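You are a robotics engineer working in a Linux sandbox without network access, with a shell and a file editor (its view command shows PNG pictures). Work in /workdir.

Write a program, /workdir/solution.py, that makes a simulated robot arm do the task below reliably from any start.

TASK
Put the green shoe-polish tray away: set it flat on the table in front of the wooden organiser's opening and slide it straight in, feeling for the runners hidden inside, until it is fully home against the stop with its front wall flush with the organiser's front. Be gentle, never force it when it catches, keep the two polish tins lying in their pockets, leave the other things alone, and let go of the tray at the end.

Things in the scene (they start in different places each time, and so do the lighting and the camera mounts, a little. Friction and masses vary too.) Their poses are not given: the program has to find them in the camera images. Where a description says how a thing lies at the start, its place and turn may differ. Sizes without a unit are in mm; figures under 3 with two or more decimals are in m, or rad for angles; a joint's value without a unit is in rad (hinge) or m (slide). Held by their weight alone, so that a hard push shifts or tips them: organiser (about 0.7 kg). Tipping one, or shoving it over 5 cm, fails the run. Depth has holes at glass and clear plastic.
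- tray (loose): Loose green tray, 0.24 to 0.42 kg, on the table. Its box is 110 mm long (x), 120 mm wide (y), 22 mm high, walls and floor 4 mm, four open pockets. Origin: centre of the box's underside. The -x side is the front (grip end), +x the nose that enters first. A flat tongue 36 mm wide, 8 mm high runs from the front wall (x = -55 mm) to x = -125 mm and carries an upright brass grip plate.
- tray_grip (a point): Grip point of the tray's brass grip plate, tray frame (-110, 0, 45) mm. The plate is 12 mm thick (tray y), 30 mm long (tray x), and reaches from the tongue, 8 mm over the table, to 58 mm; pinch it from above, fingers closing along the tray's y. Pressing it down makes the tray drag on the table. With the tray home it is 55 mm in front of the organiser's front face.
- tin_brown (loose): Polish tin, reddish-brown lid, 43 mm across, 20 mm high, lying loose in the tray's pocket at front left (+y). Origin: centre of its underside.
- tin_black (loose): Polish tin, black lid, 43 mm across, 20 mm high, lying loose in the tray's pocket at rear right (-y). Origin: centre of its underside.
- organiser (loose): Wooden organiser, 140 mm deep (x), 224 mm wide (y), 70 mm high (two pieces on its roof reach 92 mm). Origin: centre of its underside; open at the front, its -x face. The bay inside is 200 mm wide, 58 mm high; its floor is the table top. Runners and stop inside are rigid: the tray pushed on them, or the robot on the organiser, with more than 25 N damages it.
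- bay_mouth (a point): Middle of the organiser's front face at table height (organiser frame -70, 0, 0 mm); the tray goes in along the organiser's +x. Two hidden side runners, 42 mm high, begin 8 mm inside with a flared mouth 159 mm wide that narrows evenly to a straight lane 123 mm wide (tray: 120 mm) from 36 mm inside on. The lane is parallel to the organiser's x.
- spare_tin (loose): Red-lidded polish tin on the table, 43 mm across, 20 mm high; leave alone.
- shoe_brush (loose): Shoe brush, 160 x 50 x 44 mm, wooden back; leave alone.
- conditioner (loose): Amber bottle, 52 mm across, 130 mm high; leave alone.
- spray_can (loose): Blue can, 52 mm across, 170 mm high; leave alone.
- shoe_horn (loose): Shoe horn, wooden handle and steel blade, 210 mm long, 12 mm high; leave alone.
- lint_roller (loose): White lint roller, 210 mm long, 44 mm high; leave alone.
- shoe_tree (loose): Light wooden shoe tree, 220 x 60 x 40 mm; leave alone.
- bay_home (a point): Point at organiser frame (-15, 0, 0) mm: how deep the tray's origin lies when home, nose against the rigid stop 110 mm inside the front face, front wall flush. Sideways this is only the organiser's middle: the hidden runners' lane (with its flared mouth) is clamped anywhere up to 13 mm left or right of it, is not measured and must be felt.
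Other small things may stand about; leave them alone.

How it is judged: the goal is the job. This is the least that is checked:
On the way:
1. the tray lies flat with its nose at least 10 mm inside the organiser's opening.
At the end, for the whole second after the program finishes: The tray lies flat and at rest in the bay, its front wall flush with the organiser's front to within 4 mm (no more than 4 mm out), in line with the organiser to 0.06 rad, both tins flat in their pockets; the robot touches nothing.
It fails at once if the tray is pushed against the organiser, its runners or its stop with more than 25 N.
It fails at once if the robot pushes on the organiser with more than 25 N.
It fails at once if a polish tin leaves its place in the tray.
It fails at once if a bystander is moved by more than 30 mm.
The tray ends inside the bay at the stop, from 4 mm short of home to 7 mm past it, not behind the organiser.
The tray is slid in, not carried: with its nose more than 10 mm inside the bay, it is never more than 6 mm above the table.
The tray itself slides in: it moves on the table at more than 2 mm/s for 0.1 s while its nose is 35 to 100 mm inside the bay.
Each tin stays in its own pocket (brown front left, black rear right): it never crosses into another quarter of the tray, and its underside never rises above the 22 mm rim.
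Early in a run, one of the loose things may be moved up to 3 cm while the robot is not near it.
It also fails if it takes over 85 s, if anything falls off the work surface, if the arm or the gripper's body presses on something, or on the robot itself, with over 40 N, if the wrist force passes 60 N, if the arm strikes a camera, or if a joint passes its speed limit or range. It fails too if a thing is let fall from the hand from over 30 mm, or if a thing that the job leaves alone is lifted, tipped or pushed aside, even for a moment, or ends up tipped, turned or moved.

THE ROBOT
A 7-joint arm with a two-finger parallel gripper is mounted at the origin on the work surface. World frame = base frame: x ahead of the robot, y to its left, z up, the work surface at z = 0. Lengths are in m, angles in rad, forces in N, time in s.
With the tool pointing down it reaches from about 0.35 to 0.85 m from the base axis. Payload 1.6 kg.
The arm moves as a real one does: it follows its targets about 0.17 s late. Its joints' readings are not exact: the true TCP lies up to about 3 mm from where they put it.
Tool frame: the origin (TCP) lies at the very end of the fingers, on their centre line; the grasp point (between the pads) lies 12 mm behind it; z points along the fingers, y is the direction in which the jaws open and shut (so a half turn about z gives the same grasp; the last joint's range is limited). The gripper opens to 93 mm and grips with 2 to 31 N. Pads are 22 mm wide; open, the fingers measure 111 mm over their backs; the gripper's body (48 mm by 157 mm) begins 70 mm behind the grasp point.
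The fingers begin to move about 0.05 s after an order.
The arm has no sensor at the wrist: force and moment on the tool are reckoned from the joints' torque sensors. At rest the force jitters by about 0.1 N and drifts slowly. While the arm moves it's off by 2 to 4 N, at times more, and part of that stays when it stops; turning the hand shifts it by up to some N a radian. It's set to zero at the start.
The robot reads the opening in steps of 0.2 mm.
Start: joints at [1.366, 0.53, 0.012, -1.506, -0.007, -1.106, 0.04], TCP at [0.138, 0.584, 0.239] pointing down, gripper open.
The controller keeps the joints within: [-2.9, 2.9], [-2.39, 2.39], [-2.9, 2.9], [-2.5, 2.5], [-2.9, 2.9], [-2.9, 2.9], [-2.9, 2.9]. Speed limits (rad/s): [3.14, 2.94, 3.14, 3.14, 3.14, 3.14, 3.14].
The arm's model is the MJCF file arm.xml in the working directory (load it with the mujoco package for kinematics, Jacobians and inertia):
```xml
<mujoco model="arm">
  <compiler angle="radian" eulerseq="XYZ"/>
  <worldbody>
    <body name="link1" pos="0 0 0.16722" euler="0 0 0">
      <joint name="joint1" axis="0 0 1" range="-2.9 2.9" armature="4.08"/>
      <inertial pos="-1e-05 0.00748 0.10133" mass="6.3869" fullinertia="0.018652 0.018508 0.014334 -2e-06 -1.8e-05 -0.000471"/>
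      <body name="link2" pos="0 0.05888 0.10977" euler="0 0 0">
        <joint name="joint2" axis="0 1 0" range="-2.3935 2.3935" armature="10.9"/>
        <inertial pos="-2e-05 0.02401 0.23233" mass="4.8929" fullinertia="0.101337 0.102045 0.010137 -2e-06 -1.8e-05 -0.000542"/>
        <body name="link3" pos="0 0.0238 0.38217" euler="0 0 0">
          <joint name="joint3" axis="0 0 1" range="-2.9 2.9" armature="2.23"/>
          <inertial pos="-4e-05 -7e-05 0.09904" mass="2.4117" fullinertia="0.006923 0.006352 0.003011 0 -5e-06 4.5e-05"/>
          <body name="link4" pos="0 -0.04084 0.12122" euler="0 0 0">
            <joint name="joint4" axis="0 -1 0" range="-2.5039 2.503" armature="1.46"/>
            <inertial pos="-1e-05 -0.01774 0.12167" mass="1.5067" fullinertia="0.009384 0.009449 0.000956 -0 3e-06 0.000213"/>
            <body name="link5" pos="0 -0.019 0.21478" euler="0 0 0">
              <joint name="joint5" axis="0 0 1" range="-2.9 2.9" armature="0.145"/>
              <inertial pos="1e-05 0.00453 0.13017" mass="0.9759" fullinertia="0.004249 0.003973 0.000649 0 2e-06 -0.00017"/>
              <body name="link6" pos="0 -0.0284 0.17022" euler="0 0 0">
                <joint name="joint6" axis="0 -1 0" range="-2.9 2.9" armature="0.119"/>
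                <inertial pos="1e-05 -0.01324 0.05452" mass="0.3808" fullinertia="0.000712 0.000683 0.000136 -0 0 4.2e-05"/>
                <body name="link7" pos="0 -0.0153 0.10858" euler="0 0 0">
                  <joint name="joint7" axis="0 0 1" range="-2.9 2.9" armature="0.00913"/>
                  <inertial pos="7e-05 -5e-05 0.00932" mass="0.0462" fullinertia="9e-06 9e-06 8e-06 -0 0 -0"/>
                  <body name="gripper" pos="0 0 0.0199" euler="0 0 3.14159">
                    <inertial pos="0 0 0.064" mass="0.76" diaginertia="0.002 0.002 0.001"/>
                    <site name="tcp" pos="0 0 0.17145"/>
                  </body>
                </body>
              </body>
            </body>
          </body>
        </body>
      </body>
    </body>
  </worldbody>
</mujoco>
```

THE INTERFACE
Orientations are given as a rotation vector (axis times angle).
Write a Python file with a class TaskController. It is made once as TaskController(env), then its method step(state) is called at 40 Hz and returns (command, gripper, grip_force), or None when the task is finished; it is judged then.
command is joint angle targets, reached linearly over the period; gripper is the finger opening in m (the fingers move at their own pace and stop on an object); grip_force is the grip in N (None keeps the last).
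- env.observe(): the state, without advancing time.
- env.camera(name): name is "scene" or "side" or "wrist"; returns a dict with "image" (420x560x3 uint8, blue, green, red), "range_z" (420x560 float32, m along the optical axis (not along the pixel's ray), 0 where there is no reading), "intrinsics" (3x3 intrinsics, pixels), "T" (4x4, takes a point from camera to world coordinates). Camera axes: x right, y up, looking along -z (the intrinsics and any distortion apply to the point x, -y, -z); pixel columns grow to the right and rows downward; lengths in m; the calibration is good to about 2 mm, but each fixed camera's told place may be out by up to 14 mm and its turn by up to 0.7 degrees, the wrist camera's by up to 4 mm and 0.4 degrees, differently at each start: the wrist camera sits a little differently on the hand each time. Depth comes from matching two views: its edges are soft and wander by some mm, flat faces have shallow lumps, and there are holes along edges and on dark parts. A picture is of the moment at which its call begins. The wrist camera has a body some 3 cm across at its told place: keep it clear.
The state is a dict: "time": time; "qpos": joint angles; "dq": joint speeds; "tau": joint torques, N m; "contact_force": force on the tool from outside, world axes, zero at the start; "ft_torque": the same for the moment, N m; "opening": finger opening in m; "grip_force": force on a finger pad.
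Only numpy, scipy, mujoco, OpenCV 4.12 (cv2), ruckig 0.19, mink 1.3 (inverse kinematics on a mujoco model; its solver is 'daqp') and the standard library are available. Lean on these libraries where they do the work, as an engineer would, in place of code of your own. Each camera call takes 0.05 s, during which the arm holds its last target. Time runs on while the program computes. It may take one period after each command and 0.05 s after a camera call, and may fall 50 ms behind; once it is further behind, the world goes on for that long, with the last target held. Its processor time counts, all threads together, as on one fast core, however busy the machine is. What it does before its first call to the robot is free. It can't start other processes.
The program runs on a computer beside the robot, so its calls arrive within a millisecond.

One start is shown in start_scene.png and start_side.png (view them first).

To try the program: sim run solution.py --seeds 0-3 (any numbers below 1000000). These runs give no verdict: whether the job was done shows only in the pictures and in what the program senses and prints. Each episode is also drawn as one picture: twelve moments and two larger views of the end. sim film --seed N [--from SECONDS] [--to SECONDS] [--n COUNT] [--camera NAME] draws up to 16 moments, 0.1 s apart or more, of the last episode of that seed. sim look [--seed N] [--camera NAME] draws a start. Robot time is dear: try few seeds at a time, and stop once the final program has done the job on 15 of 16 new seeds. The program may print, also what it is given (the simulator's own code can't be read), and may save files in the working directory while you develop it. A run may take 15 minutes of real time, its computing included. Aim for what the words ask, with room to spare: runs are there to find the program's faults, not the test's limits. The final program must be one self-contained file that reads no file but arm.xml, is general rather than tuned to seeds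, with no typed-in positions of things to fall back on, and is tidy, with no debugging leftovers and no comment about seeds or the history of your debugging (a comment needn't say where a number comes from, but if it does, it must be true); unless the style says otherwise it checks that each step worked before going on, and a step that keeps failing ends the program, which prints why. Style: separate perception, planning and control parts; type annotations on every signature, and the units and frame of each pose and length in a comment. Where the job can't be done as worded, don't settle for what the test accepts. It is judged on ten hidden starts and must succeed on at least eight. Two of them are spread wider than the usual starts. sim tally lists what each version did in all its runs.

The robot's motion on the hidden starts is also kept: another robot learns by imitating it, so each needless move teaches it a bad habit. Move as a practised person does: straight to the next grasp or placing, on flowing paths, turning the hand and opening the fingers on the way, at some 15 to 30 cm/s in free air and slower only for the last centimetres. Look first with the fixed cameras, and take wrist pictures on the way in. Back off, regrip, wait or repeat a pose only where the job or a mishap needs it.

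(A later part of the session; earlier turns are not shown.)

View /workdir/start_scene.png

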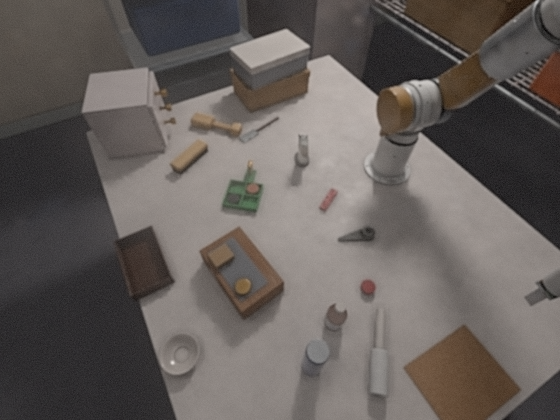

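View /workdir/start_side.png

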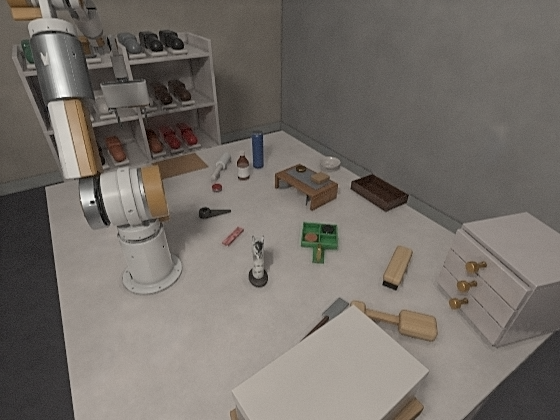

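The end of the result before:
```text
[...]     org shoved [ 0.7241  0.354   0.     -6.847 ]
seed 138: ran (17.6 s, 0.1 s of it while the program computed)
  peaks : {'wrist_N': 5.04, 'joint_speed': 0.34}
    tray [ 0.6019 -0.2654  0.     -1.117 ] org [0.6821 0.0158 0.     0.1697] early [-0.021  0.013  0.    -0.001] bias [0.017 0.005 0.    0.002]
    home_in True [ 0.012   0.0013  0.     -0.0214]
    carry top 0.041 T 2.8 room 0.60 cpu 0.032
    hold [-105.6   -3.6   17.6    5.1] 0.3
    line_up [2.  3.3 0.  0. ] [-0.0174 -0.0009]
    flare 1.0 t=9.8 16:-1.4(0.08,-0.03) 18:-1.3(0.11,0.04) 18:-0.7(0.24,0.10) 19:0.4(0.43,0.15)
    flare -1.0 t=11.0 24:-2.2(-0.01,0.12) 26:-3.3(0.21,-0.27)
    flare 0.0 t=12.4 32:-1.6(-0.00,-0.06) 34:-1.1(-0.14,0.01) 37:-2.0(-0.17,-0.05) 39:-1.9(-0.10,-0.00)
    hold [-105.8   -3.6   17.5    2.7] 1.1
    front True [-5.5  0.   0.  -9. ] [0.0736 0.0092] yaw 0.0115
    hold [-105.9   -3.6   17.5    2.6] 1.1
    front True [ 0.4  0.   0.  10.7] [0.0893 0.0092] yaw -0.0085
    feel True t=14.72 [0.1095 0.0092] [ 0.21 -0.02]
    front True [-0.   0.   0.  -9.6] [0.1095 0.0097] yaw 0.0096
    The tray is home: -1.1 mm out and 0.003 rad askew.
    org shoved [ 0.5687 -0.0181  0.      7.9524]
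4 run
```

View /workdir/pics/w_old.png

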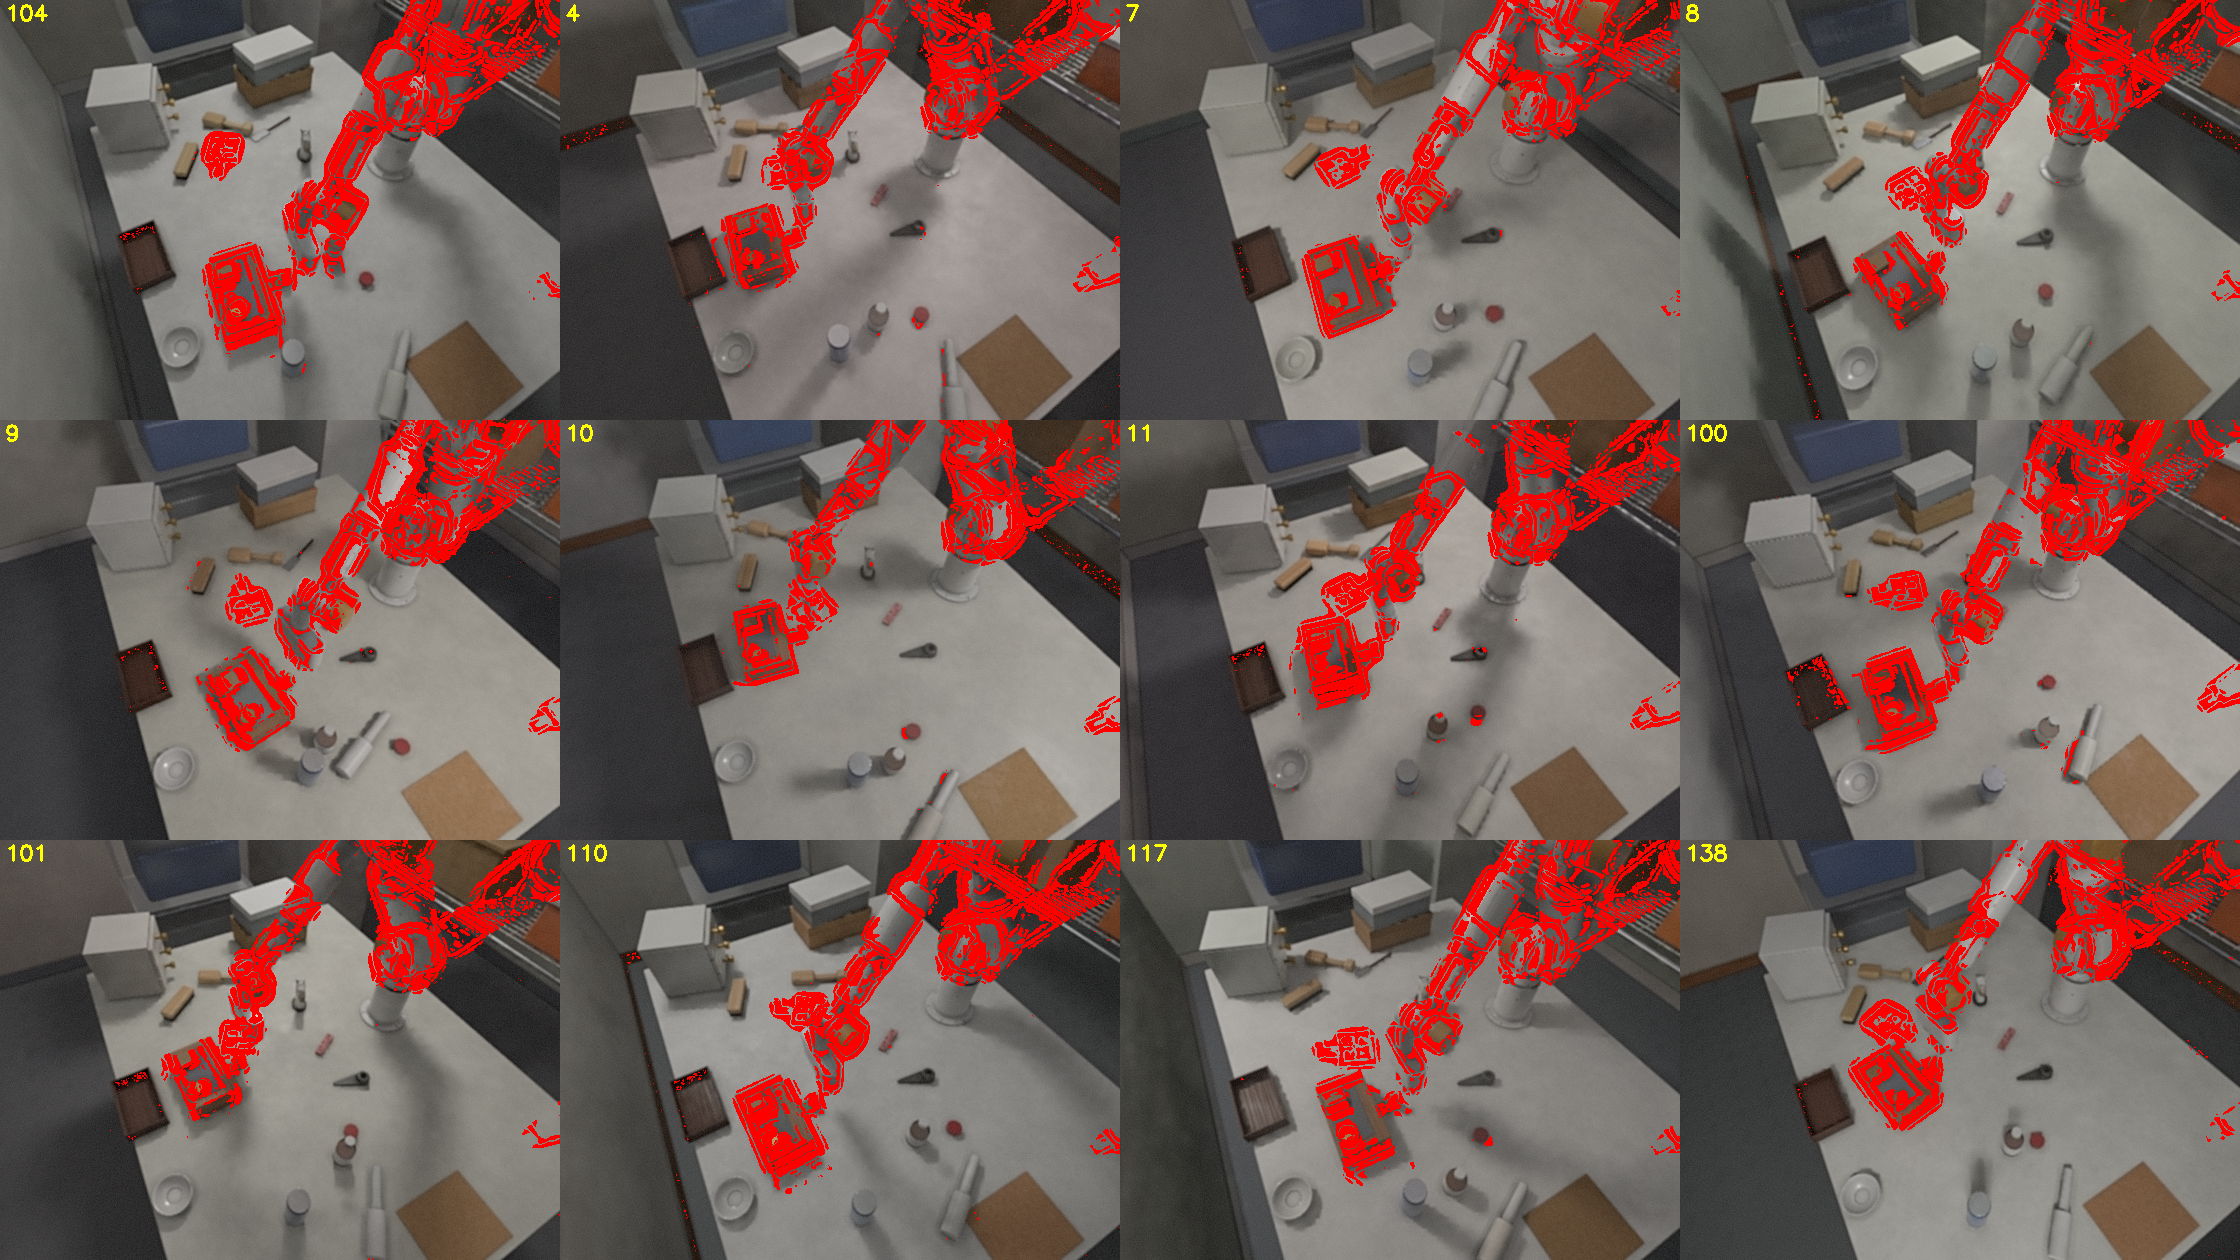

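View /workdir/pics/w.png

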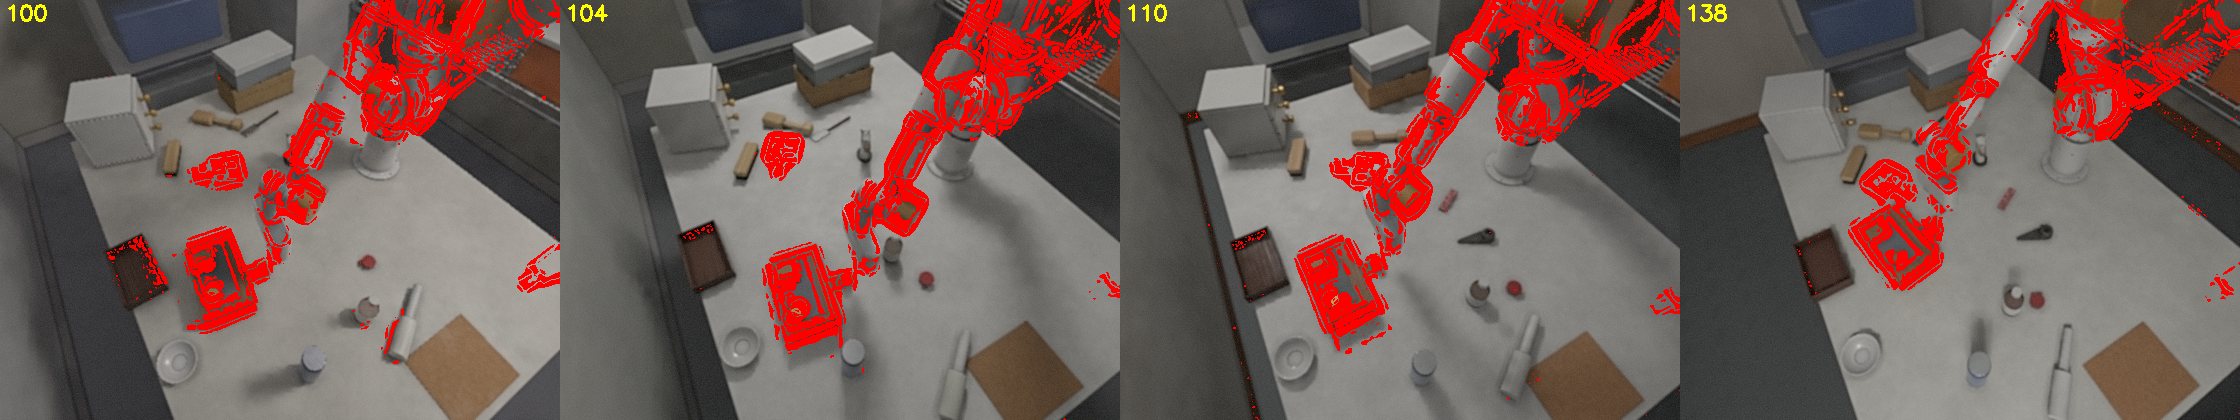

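```bash
cd /workdir; sed -n '520,1030p' solution.py; awk 'length>105' solution.py
```

```text
                   raised(end + back / 3, height), raised(end, 0.5 * height), end]
        hands = rounded(corners, 40)
        cost = path_lengths(hands)[-1]
        if cost < least:
            cost += 0.5 * np.sum(np.max(wanted - room(hands, columns), axis=1, initial=0.0) ** 2)
        if cost < least:
            best, least = corners, cost
    return Trajectory(rounded(best), 0.02, 0.015, CARRY_ACCELERATION)


# ----------------------------------------------------------------------------------- control

OPENING = 0.036  # m, between the fingers before and after the grasp
PLATE_THICKNESS = 0.012  # m
CARRY_GRIP, SLIDE_GRIP = 31.0, 5.0  # N
RUN_UP_SPEED, FEEL_SPEED, LANE_SPEED, SEAT_SPEED = 0.030, 0.018, 0.045, 0.006  # m/s
TOUCH_MOMENT = 0.20  # N m, sudden change of the wrist's tilting moment that marks a touch
TOUCH_SWING = 0.002  # rad, turn of the tray in the fingers that marks a touch
GRIP_GIVE = 0.005  # rad of that turn that a N m of sideways moment counts for
JAM_FORCE = 7.0  # N, level force on top of the sliding friction at which the push is given up
TABLE_SUPPORT = (1.5, 5.0)  # N, range of the table's push on the sliding tray
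ATTEMPTS = 3


class Arm:
    """Kinematics of the arm with the tool pointing down."""

    def __init__(self) -> None:
        model = mujoco.MjModel.from_xml_path("arm.xml")
        self.measured, self.commanded = mink.Configuration(model), mink.Configuration(model)
        self.tool = mink.FrameTask("tcp", "site", position_cost=1.0, orientation_cost=0.5)
        self.posture = mink.PostureTask(model, cost=[0, 0, 0.01, 0, 0, 0, 0])
        self.limits = [mink.ConfigurationLimit(model, min_distance_from_limits=0.05)]

    def hand_pose(self, joints: Array) -> Pose:
        """World hand pose at the joint angles (rad)."""
        self.measured.update(joints)
        tcp = self.measured.get_transform_frame_to_world("tcp", "site").as_matrix()
        return np.append(tcp[:3, 3], np.arctan2(tcp[1, 0], tcp[0, 0]))

    def joints_for(self, hand: Pose) -> Array:
        """Joint angles (rad) for a world hand pose; the elbow swings out to spare the last joint."""
        twist = hand[3] - np.arctan2(hand[1], hand[0])
        swing = np.sign(twist) * 0.35 * max(abs(twist) - 2.0, 0.0) ** 2
        self.posture.set_target(np.array([0.0, 0.0, swing, 0.0, 0.0, 0.0, 0.0]))
        attitude = mink.SO3.from_matrix(turn(hand[3]) @ np.diag([1.0, -1.0, -1.0]))
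        self.tool.set_target(mink.SE3.from_rotation_and_translation(attitude, hand[:3]))
        for _ in range(3):
            velocity = mink.solve_ik(self.commanded, [self.tool, self.posture], PERIOD, "daqp",
                                     damping=1e-6, limits=self.limits)
            self.commanded.integrate_inplace(velocity, PERIOD)
        return self.commanded.q


class Motion:
    """The hand's target: a trajectory plus a smooth offset that moves its end to the latest goal."""

    def __init__(self, trajectory: Trajectory, now: float) -> None:
        self.trajectory = trajectory
        self.began = now  # s, robot time
        self.clock = 0.0  # s, along the trajectory
        self.lead = 0.0  # s, by which the target runs ahead to bridge a picture's pause
        self.gate = np.inf  # s along the trajectory, at which it eases to a halt
        self.target = trajectory.poses[0]  # world hand pose
        self.arrived = False
        self.shaper, self.output = ruckig.Ruckig(4, PERIOD), ruckig.OutputParameter(4)
        self.offset = ruckig.InputParameter(4)  # pose in the frame of the trajectory's end
        self.offset.synchronization = ruckig.Synchronization.No
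        self.offset.max_acceleration = [0.4, 0.4, 0.4, 2.0]
        self.offset.max_jerk = [8.0, 8.0, 8.0, 40.0]
        self.aim(trajectory.poses[-1])

    def aim(self, goal: Pose, forward: float = 0.1, sideways: float = 0.1) -> None:
        """Head for a world hand pose, at these speeds (m/s) along the hand's x and across it."""
        self.offset.target_position = relative(self.trajectory.poses[-1], goal).round(7).tolist()
        self.offset.max_velocity = [forward, sideways, sideways, sideways / TURN_RADIUS]
        self.arrived = False

    def pending(self) -> float:
        """How far (m) the offset has still to go."""
        return np.linalg.norm(np.subtract(self.offset.target_position, self.offset.current_position)[:3])

    def advance(self, now: float) -> Pose:
        """World hand pose to reach by the end of the period that begins at `now` (s)."""
        due = now - self.began + PERIOD + self.lead
        stride = np.clip(due - self.clock, 0.5 * PERIOD, 1.4 * PERIOD)
        self.clock += min(stride, 0.2 * max(self.gate - self.clock, 0.0))
        self.began += max(due - self.clock - 1.5 * PERIOD, 0.0)  # a long pause is not made up
        result = self.shaper.update(self.offset, self.output)
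        self.output.pass_to_input(self.offset)
        end = self.trajectory.poses[-1]
        self.target = self.trajectory.at(self.clock) + compose(end, self.output.new_position) - end
        self.arrived = result == ruckig.Result.Finished and self.clock >= self.trajectory.times[-1]
        return self.target


class Touch:
    """The last second of wrenches on the tool: force (N), then moment (N m), in the hand's axes.

    The moments come from the wrist's small joints and show a light touch better than the forces.
    """

    def __init__(self) -> None:
        self.wrenches: deque[Array] = deque(maxlen=40)

    def record(self, state: dict[str, Any], yaw: float) -> None:
        """Add a reading, taken with the hand at `yaw` (rad, world)."""
        self.wrenches.append((np.array([state["contact_force"], state["ft_torque"]]) @ turn(yaw)).ravel())

    def mean(self, count: int, ago: int = 0) -> Array:
        """Mean wrench over `count` periods that ended `ago` periods ago."""
        return np.array(self.wrenches)[::-1][ago:ago + count].mean(axis=0)

    def bump(self) -> tuple[float, float]:
        """Sudden rise in the moments (N m) of a push on the tray: backwards, and to the left."""
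        change = self.mean(2) - self.mean(6, ago=5)
        return change[4], change[3] + change[5]


class TaskController:
    """Runs the job as one routine that is resumed every control period."""

    def __init__(self, env: Any) -> None:
        self.env = env
        self.arm, self.touch = Arm(), Touch()
        self.state: dict[str, Any] = {}
        self.motion: Optional[Motion] = None
        self.opening, self.grip = OPENING, CARRY_GRIP  # m, N
        self.hand = np.zeros(4)  # world pose by the joint readings
        self.tray = np.zeros(4)  # world pose before the grasp
        self.hold = GRASP.copy()  # hand pose in the tray frame
        self.organiser = np.zeros(4)  # world pose, as the wrist camera has it
        self.organiser_in_scene = np.zeros(4)  # world pose, as the scene camera has it
        self.obstacles = np.zeros((0, 3))  # m, world
        self.lane = 0.0  # m, y in the organiser frame of the line along which the tray is sent
        self.hanging_force = 0.0  # N, vertical force reading with the tray in the air
        self.sliding_wrench = np.zeros(6)  # reading while the tray slides freely
        self.free_turn = 0.0  # rad, the tray's yaw in the hand frame while it slides freely
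        self.routine = self.job()

    def step(self, state: dict[str, Any]) -> Optional[tuple[Array, float, float]]:
        """Joint targets (rad), finger opening (m) and grip (N), or None once the job has ended."""
        self.state = state
        self.hand = self.arm.hand_pose(state["qpos"])
        self.touch.record(state, self.hand[3])
        try:
            next(self.routine)
        except StopIteration:
            return None
        except StepFailed as failure:
            print(f"Stopped: {failure}.")
            return None
        return self.arm.joints_for(self.motion.advance(self.now())), self.opening, self.grip

    def now(self) -> float:
        """Robot time, s."""
        return self.env.observe()["time"]

    def follow(self, trajectory: Trajectory) -> None:
        """Set off along a trajectory."""
        self.motion = Motion(trajectory, self.now())

    def approach(self, trajectory: Trajectory) -> None:
        """Set off for a grasp, but for now no lower than just above the grip plate."""
        self.follow(trajectory)
        self.motion.gate = trajectory.time_short_of_end(PLATE_ZONE[2][1] - GRASP[2] + 0.006)

    def until(self, time: float) -> Steps:
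        """Carry on up to `time` (s) along the trajectory."""
        while self.motion.clock < time:
            yield

    def arrive(self, within: float = 0.002) -> Steps:
        """Carry on until the hand is `within` (m) of its goal."""
        while not self.motion.arrived:
            yield
        for _ in range(40):
            if np.linalg.norm(self.hand[:3] - self.motion.target[:3]) < within:
                return
            yield
        raise StepFailed("the arm does not reach its target")

    def picture(self, camera: str) -> View:
        """Take a picture at once."""
        return View(self.env.camera(camera), camera == "wrist")

    def glance(self, camera: str) -> Generator[None, None, View]:
        """Take a picture on the move, with the target sent ahead so that the arm keeps its pace."""
        self.motion.lead = PERIOD
        yield
        yield
        self.motion.lead = 0.0
        return self.picture(camera)

    def job(self) -> Steps:
        """The whole task."""
        self.arm.commanded.update(self.state["qpos"])
        scene, side = self.picture("scene").levelled(), self.picture("side").levelled()
        self.tray = locate_tray([scene, side])
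        self.organiser_in_scene = locate_organiser(scene)
        yield from self.pass_organiser()
        yield from self.grasp_tray()
        yield from self.carry_tray()
        self.line_up()
        if self.lane:
            yield from self.slide_to_middle()
        yield from self.find_lane()
        yield from self.slide_home()
        yield from self.let_go()
        self.inspect()

    # Fetching the tray.

    def pass_organiser(self) -> Steps:
        """Set off for the tray and measure the organiser in passing.

        Scene pictures just before and after the wrist's make sure that both cameras saw it in the
        same place, so that the scene camera can track it from then on.
        """
        grasp = unwound(compose(self.tray, GRASP))
        sweep, survey_time = plan_approach(self.hand, self.organiser_in_scene, grasp)
        self.approach(sweep)
        yield from self.until(survey_time - 0.12)
        scene = (yield from self.glance("scene")).levelled()
        self.organiser_in_scene = locate_organiser(scene, self.organiser_in_scene)
        for _ in range(ATTEMPTS):
            yield
            before = self.organiser_in_scene
            wrist = (yield from self.glance("wrist")).levelled()
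            organiser = fit_outline(wrist, ORGANISER_FRONT, before, 36)
            yield
            scene = (yield from self.glance("scene")).levelled()
            self.organiser_in_scene = locate_organiser(scene, before)
            if organiser is not None and np.linalg.norm((self.organiser_in_scene - before)[:2]) < 0.003:
                break
        else:
            raise StepFailed("the wrist camera does not find the organiser at rest")
        self.organiser = organiser
        yield
        scene.eye += (organiser - self.organiser_in_scene)[:3]
        known = [(ORGANISER, organiser), (TRAY, self.tray)]
        self.obstacles = np.vstack([standing_points(scene, known, 0.010),
                                    standing_points(wrist, known, 0.005)])

    def grasp_tray(self) -> Steps:
        """Come down on the grip plate and pinch it; after a miss, rise and look for it afresh."""
        for attempt in range(ATTEMPTS):
            if attempt:
                yield from self.approach_again()
            if not (yield from self.home_in()):
                continue
            yield from self.until(self.motion.trajectory.times[-1] - 2 * PERIOD)
            self.track_organiser(self.picture("scene"))
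            yield from self.arrive()
            self.opening = 0.0
            for _ in range(30):
                yield
                on_plate = abs(self.state["opening"] - PLATE_THICKNESS) < 0.002
                if on_plate and self.state["grip_force"] > 0.8 * CARRY_GRIP:
                    return
        raise StepFailed("the grip plate could not be found and pinched")

    def home_in(self) -> Generator[None, None, bool]:
        """Correct the descent from two wrist pictures; tells whether the tray was seen."""
        seen = False
        for distance in (0.20, 0.11):  # m, left to go
            yield from self.until(self.motion.trajectory.time_short_of_end(distance))
            view = (yield from self.glance("wrist")).levelled()
            tray = measure_tray(view, self.tray)
            if tray is not None:
                seen, self.tray = True, tray
                self.motion.aim(compose(tray, GRASP))
                yield
                nearby = standing_points(view, [(ORGANISER, self.organiser), (TRAY, tray)], 0.005)
                self.obstacles = np.vstack([self.obstacles, nearby])
        if not seen:
            yield from self.until(self.motion.gate - PERIOD)
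            return False
        while self.motion.pending() > 0.004:
            yield
        self.motion.gate = np.inf
        return True

    def approach_again(self) -> Steps:
        """Open, rise until the wrist camera has the whole tray in view, and start down anew."""
        self.opening = OPENING
        lookout = compose(self.motion.trajectory.poses[-1], [0.04, 0.0, SURVEY_HEIGHT, 0.0])
        start = self.motion.target
        self.follow(Trajectory(rounded([start, raised(start, 0.1), lookout]), 0.02, CRUISE))
        yield from self.arrive()
        self.tray = locate_tray([self.picture("wrist").levelled()])
        grasp = unwound(compose(self.tray, GRASP))
        corners = [lookout, raised(grasp, 0.22), raised(grasp, 0.18), raised(grasp, 0.1), grasp]
        self.approach(Trajectory(rounded(corners), CRUISE, 0.04))

    def track_organiser(self, scene: View) -> None:
        """Move the organiser's pose by as much as the scene camera has clearly seen it move."""
        seen = locate_organiser(scene.levelled(), self.organiser_in_scene)
        shift = seen - self.organiser_in_scene
        if np.hypot(*shift[:2]) > 0.0025 or abs(shift[3]) > 0.02:
            self.organiser, self.organiser_in_scene = self.organiser + shift, seen

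    def held_tray(self, view: View) -> Optional[Pose]:
        """World pose of the tray in the fingers, from a wrist picture of this period."""
        return fit_outline(view, TRAY, compose(self.hand, inverse(self.hold)), 20, free_height=True)

    def measure_hold(self, view: View) -> Optional[Pose]:
        """Update how the tray sits in the fingers; returns its world pose, or None if not seen."""
        tray = self.held_tray(view)
        if tray is not None:
            self.hold[[0, 1, 3]] = relative(tray, self.hand)[[0, 1, 3]]
        return tray

    def carry_tray(self) -> Steps:
        """Lift the tray over what is in the way and set it down before the opening."""
        self.hold[2] = self.hand[2] + 0.0005
        others = self.obstacles[footprint_distance(TRAY_BOXES, self.tray, self.obstacles) > 0.015]
        entering = hand_at_depth(self.organiser, np.zeros(4), ENTRY_DEPTH, 0.0)
        if np.sum(footprint_distance(TRAY_BOXES, entering, others[others[:, 2] > 0.015]) < -0.006) > 20:
            self.opening = OPENING
            yield
            raise StepFailed("something stands in the tray's way before the opening")
        columns = obstacle_columns(others, self.organiser)
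        self.lane = set_down_offset(self.organiser, self.hold, columns)
        end = unwound(hand_at_depth(self.organiser, self.hold, SET_DOWN_DEPTH, self.lane))
        carry = plan_carry(self.motion.target, end, columns)
        self.follow(carry)
        yield from self.until(carry.time_short_of_end(0.17))
        self.track_organiser((yield from self.glance("scene")))
        self.motion.aim(hand_at_depth(self.organiser, self.hold, SET_DOWN_DEPTH, self.lane))
        yield from self.until(carry.time_short_of_end(0.035))
        if self.state["opening"] < PLATE_THICKNESS / 2:
            raise StepFailed("the tray has slipped from the fingers")
        self.hanging_force = self.touch.mean(16)[2]
        yield from self.arrive()
        self.grip = SLIDE_GRIP
        for _ in range(ATTEMPTS):
            tray = self.measure_hold(self.picture("wrist").levelled())
            if tray is not None and tray[2] < 0.002:
                return
            for _ in range(12):
                self.keep_on_table()
                self.push_to(SET_DOWN_DEPTH, RUN_UP_SPEED)
                yield
        raise StepFailed("the tray does not lie flat before the opening")

    # Sliding it in.

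    def nose(self, hand: Optional[Pose] = None) -> tuple[float, float]:
        """The nose's depth and its y in the organiser frame (m), now or at a world hand pose."""
        tray = compose(self.hand if hand is None else hand, inverse(self.hold))
        x, y = relative(self.organiser, compose(tray, [NOSE_X, 0.0, 0.0, 0.0]))[:2]
        return x - FRONT_X, y

    def push_to(self, depth: float, speed: float) -> None:
        """Send the nose along the lane towards `depth` (m) at `speed` (m/s)."""
        self.motion.aim(hand_at_depth(self.organiser, self.hold, depth, self.lane), speed, 0.035)

    def keep_on_table(self) -> None:
        """Trim the hand's height so that the tray rests on the table without being pressed down."""
        support = self.touch.mean(3)[2] - self.hanging_force
        excess = np.clip(support - np.clip(support, *TABLE_SUPPORT), -4.0, 4.0)  # N
        height = self.hold[2] + 0.0005 * excess * PERIOD
        self.hold[2] = np.clip(height, GRASP[2] - 0.002, GRASP[2] + 0.005)

    def slide(self, depth: float, speed: float, feel: bool = False) -> Generator[None, None, bool]:
        """Slide until the target's nose is at `depth` (m), or with `feel`, until a touch (True)."""
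        jams = 0
        while True:
            self.keep_on_table()
            self.push_to(depth + 0.1 * speed, speed)
            yield
            if self.nose(self.motion.target)[0] >= depth:
                return False
            load = self.touch.mean(2) - self.sliding_wrench
            if feel and min(self.touch.bump()[0], load[4]) > TOUCH_MOMENT:
                return True
            if np.hypot(*load[:2]) > JAM_FORCE:
                jams += 1
                self.lane += 0.002 * np.sign(load[3])
                self.push_to(self.nose()[0] - 0.005, LANE_SPEED)
                yield from self.arrive()
                if jams == ATTEMPTS:
                    raise StepFailed("the tray keeps catching and will not be forced")

    def tray_turn(self) -> float:
        """The tray's yaw in the hand frame (rad), from a wrist picture taken now."""
        tray = self.held_tray(self.picture("wrist"))
        return -self.hold[3] if tray is None else relative(self.hand, tray)[3]

    def line_up(self) -> None:
        """Refine the organiser's place from a scene picture that shows the tray right before it."""
        scene = self.picture("scene").levelled()
        tray = compose(self.hand, inverse(self.hold)) * [1, 1, 0, 1]
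        expected = tray + self.organiser_in_scene - self.organiser
        seen = fit_outline(scene, TRAY, expected, 4)
        if seen is not None and np.linalg.norm((expected - seen)[:2]) < 0.012:
            self.organiser = self.organiser + (expected - seen) * [1, 1, 0, 0]

    def slide_to_middle(self) -> Steps:
        """Bring a tray that was set down to one side into the middle, as far forward as can be."""
        self.grip = CARRY_GRIP
        aside = np.clip(self.lane, -MOUTH_PLAY, MOUTH_PLAY)
        route = [(-0.004, self.lane), (-0.004, aside)] if aside != self.lane else []
        route += [(ENTRY_DEPTH, aside), (ENTRY_DEPTH, aside / 2), (ENTRY_DEPTH, 0.0)]
        corners = [hand_at_depth(self.organiser, self.hold, depth, y) for depth, y in route]
        self.follow(Trajectory(rounded([self.motion.target, *corners]), 0.02, 0.02, SLIDE_ACCELERATION))
        yield from self.arrive()
        self.lane, self.grip = 0.0, SLIDE_GRIP

    def feel_flare(self) -> Generator[None, None, float]:
        """Creep through the flare; returns 1 if a runner pushes the nose left, -1 if right, else 0.

        A touch swings the tray in the light grip; with a bump at the wrist, a slight swing counts.
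        """
        while (depth := self.nose(self.motion.target)[0]) < FLARE_DEPTHS[1] + 0.004:
            bumped = yield from self.slide(depth + 0.002, FEEL_SPEED, feel=True)
            swing = self.tray_turn() - self.free_turn
            if abs(swing) > TOUCH_SWING * (0.4 if bumped else 1.0):
                return np.sign(swing + GRIP_GIVE * self.touch.bump()[1])
            self.free_turn += 0.2 * swing
        return 0.0

    def find_lane(self) -> Steps:
        """Get the nose between the runners: a touch's side and depth tell where the lane lies."""
        stood = self.organiser[:2]  # m, world
        self.sliding_wrench = self.touch.mean(4)
        yield from self.slide(0.013, RUN_UP_SPEED)
        self.sliding_wrench, self.free_turn = self.touch.mean(8), self.tray_turn()
        last_side = 0.0
        for _ in range(2 * ATTEMPTS):
            side = yield from self.feel_flare()
            depth, across = self.nose()
            if side:
                lane = across + side * np.interp(depth, FLARE_DEPTHS, FLARE_PLAY)
                # Between touches on opposite sides, an error in the depth cancels out.
                self.lane = (lane + self.lane) / 2 if side == -last_side else lane
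                last_side = side
            if side and depth < FLARE_DEPTHS[1] - 0.002:
                self.push_to(depth + 0.001, FEEL_SPEED)
                yield from self.arrive(0.005)
                yield from self.slide(depth + 0.006, FEEL_SPEED)
                continue
            yield from self.slide(FLARE_DEPTHS[1] + 0.011, RUN_UP_SPEED)
            self.track_organiser(self.picture("scene"))
            depth, across = self.nose()
            self.lane = np.clip(self.lane, across - 0.001, across + 0.001)
            if depth > FLARE_DEPTHS[1] + 0.001:
                return
            if np.linalg.norm(self.organiser[:2] - stood) > 0.025:
                break
            # The organiser gave way instead: draw back, so that the runner can be felt afresh.
            self.push_to(depth - 0.010, RUN_UP_SPEED)
            yield from self.arrive()
            yield from self.slide(depth - 0.003, FEEL_SPEED)
        raise StepFailed("the tray does not find the lane between the runners")

    def sight_front(self, view: View) -> bool:
        """Measure tray and organiser in one wrist picture; tells whether the front was seen."""
        if self.nose()[0] < HOME_DEPTH - 0.012:
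            self.measure_hold(view)
        organiser = fit_outline(view, ORGANISER_FRONT, self.organiser, 24)
        if organiser is not None:
            # The sides are out of view from here, so the sideways place is kept.
            self.organiser = compose(self.organiser, relative(self.organiser, organiser) * [1, 0, 0, 1])
        self.lane = self.nose()[1]
        return organiser is not None

    def slide_home(self) -> Steps:
        """Slide down the lane and ease onto the stop."""
        for depth in (0.074, 0.096):
            yield from self.slide(depth, LANE_SPEED)
            self.sight_front(self.picture("wrist").levelled())
        yield from self.slide(HOME_DEPTH - 0.006, LANE_SPEED)
        yield from self.slide(HOME_DEPTH - 0.001, SEAT_SPEED)
        for _ in range(ATTEMPTS):
            yield from self.slide(HOME_DEPTH + 0.003, SEAT_SPEED, feel=True)
            self.push_to(self.nose()[0], RUN_UP_SPEED)
            yield from self.arrive()
            seen = self.sight_front(self.picture("wrist").levelled())
            if seen and self.nose()[0] > HOME_DEPTH - 0.002:
                return
        raise StepFailed("the tray is not seen to be flush with the organiser's front")

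    def let_go(self) -> Steps:
        """Open the fingers and lift them clear of the plate."""
        self.opening = OPENING
        for _ in range(40):
            yield
            if self.state["opening"] > PLATE_THICKNESS + 0.006:
                break
        else:
            raise StepFailed("the fingers do not open")
        start = self.motion.target
        corners = [start, raised(start, 0.05), compose(start, [-0.035, 0.0, 0.08, 0.0])]
        self.follow(Trajectory(rounded(corners), 0.08, CRUISE))
        yield from self.arrive()

    def inspect(self) -> None:
        """Check that the released tray lies flush with the organiser's front."""
        view = self.picture("wrist").levelled()
        home = hand_at_depth(self.organiser, np.zeros(4), HOME_DEPTH, self.lane)
        tray = fit_outline(view, STOWED_TRAY, home, 12)
        organiser = fit_outline(view, ORGANISER_FRONT, self.organiser, 18)
        if tray is None or organiser is None:
            raise StepFailed("the tray was pushed home, but is not to be made out after letting go")
        x, _, _, askew = relative(organiser, tray)
        gap = FRONT_X + HOME_DEPTH - NOSE_X - x  # m, front wall before the front face
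        result = f"{gap * 1000:.1f} mm out and {askew:.3f} rad askew"
        if gap > 0.004 or abs(askew) > 0.06:
            raise StepFailed(f"the released tray lies {result}")
    places = CubicHermiteSpline(knots, [start[:3], survey, above], slopes)(np.linspace(0, knots[-1], 300))
        self.wrenches.append((np.array([state["contact_force"], state["ft_torque"]]) @ turn(yaw)).ravel())
```

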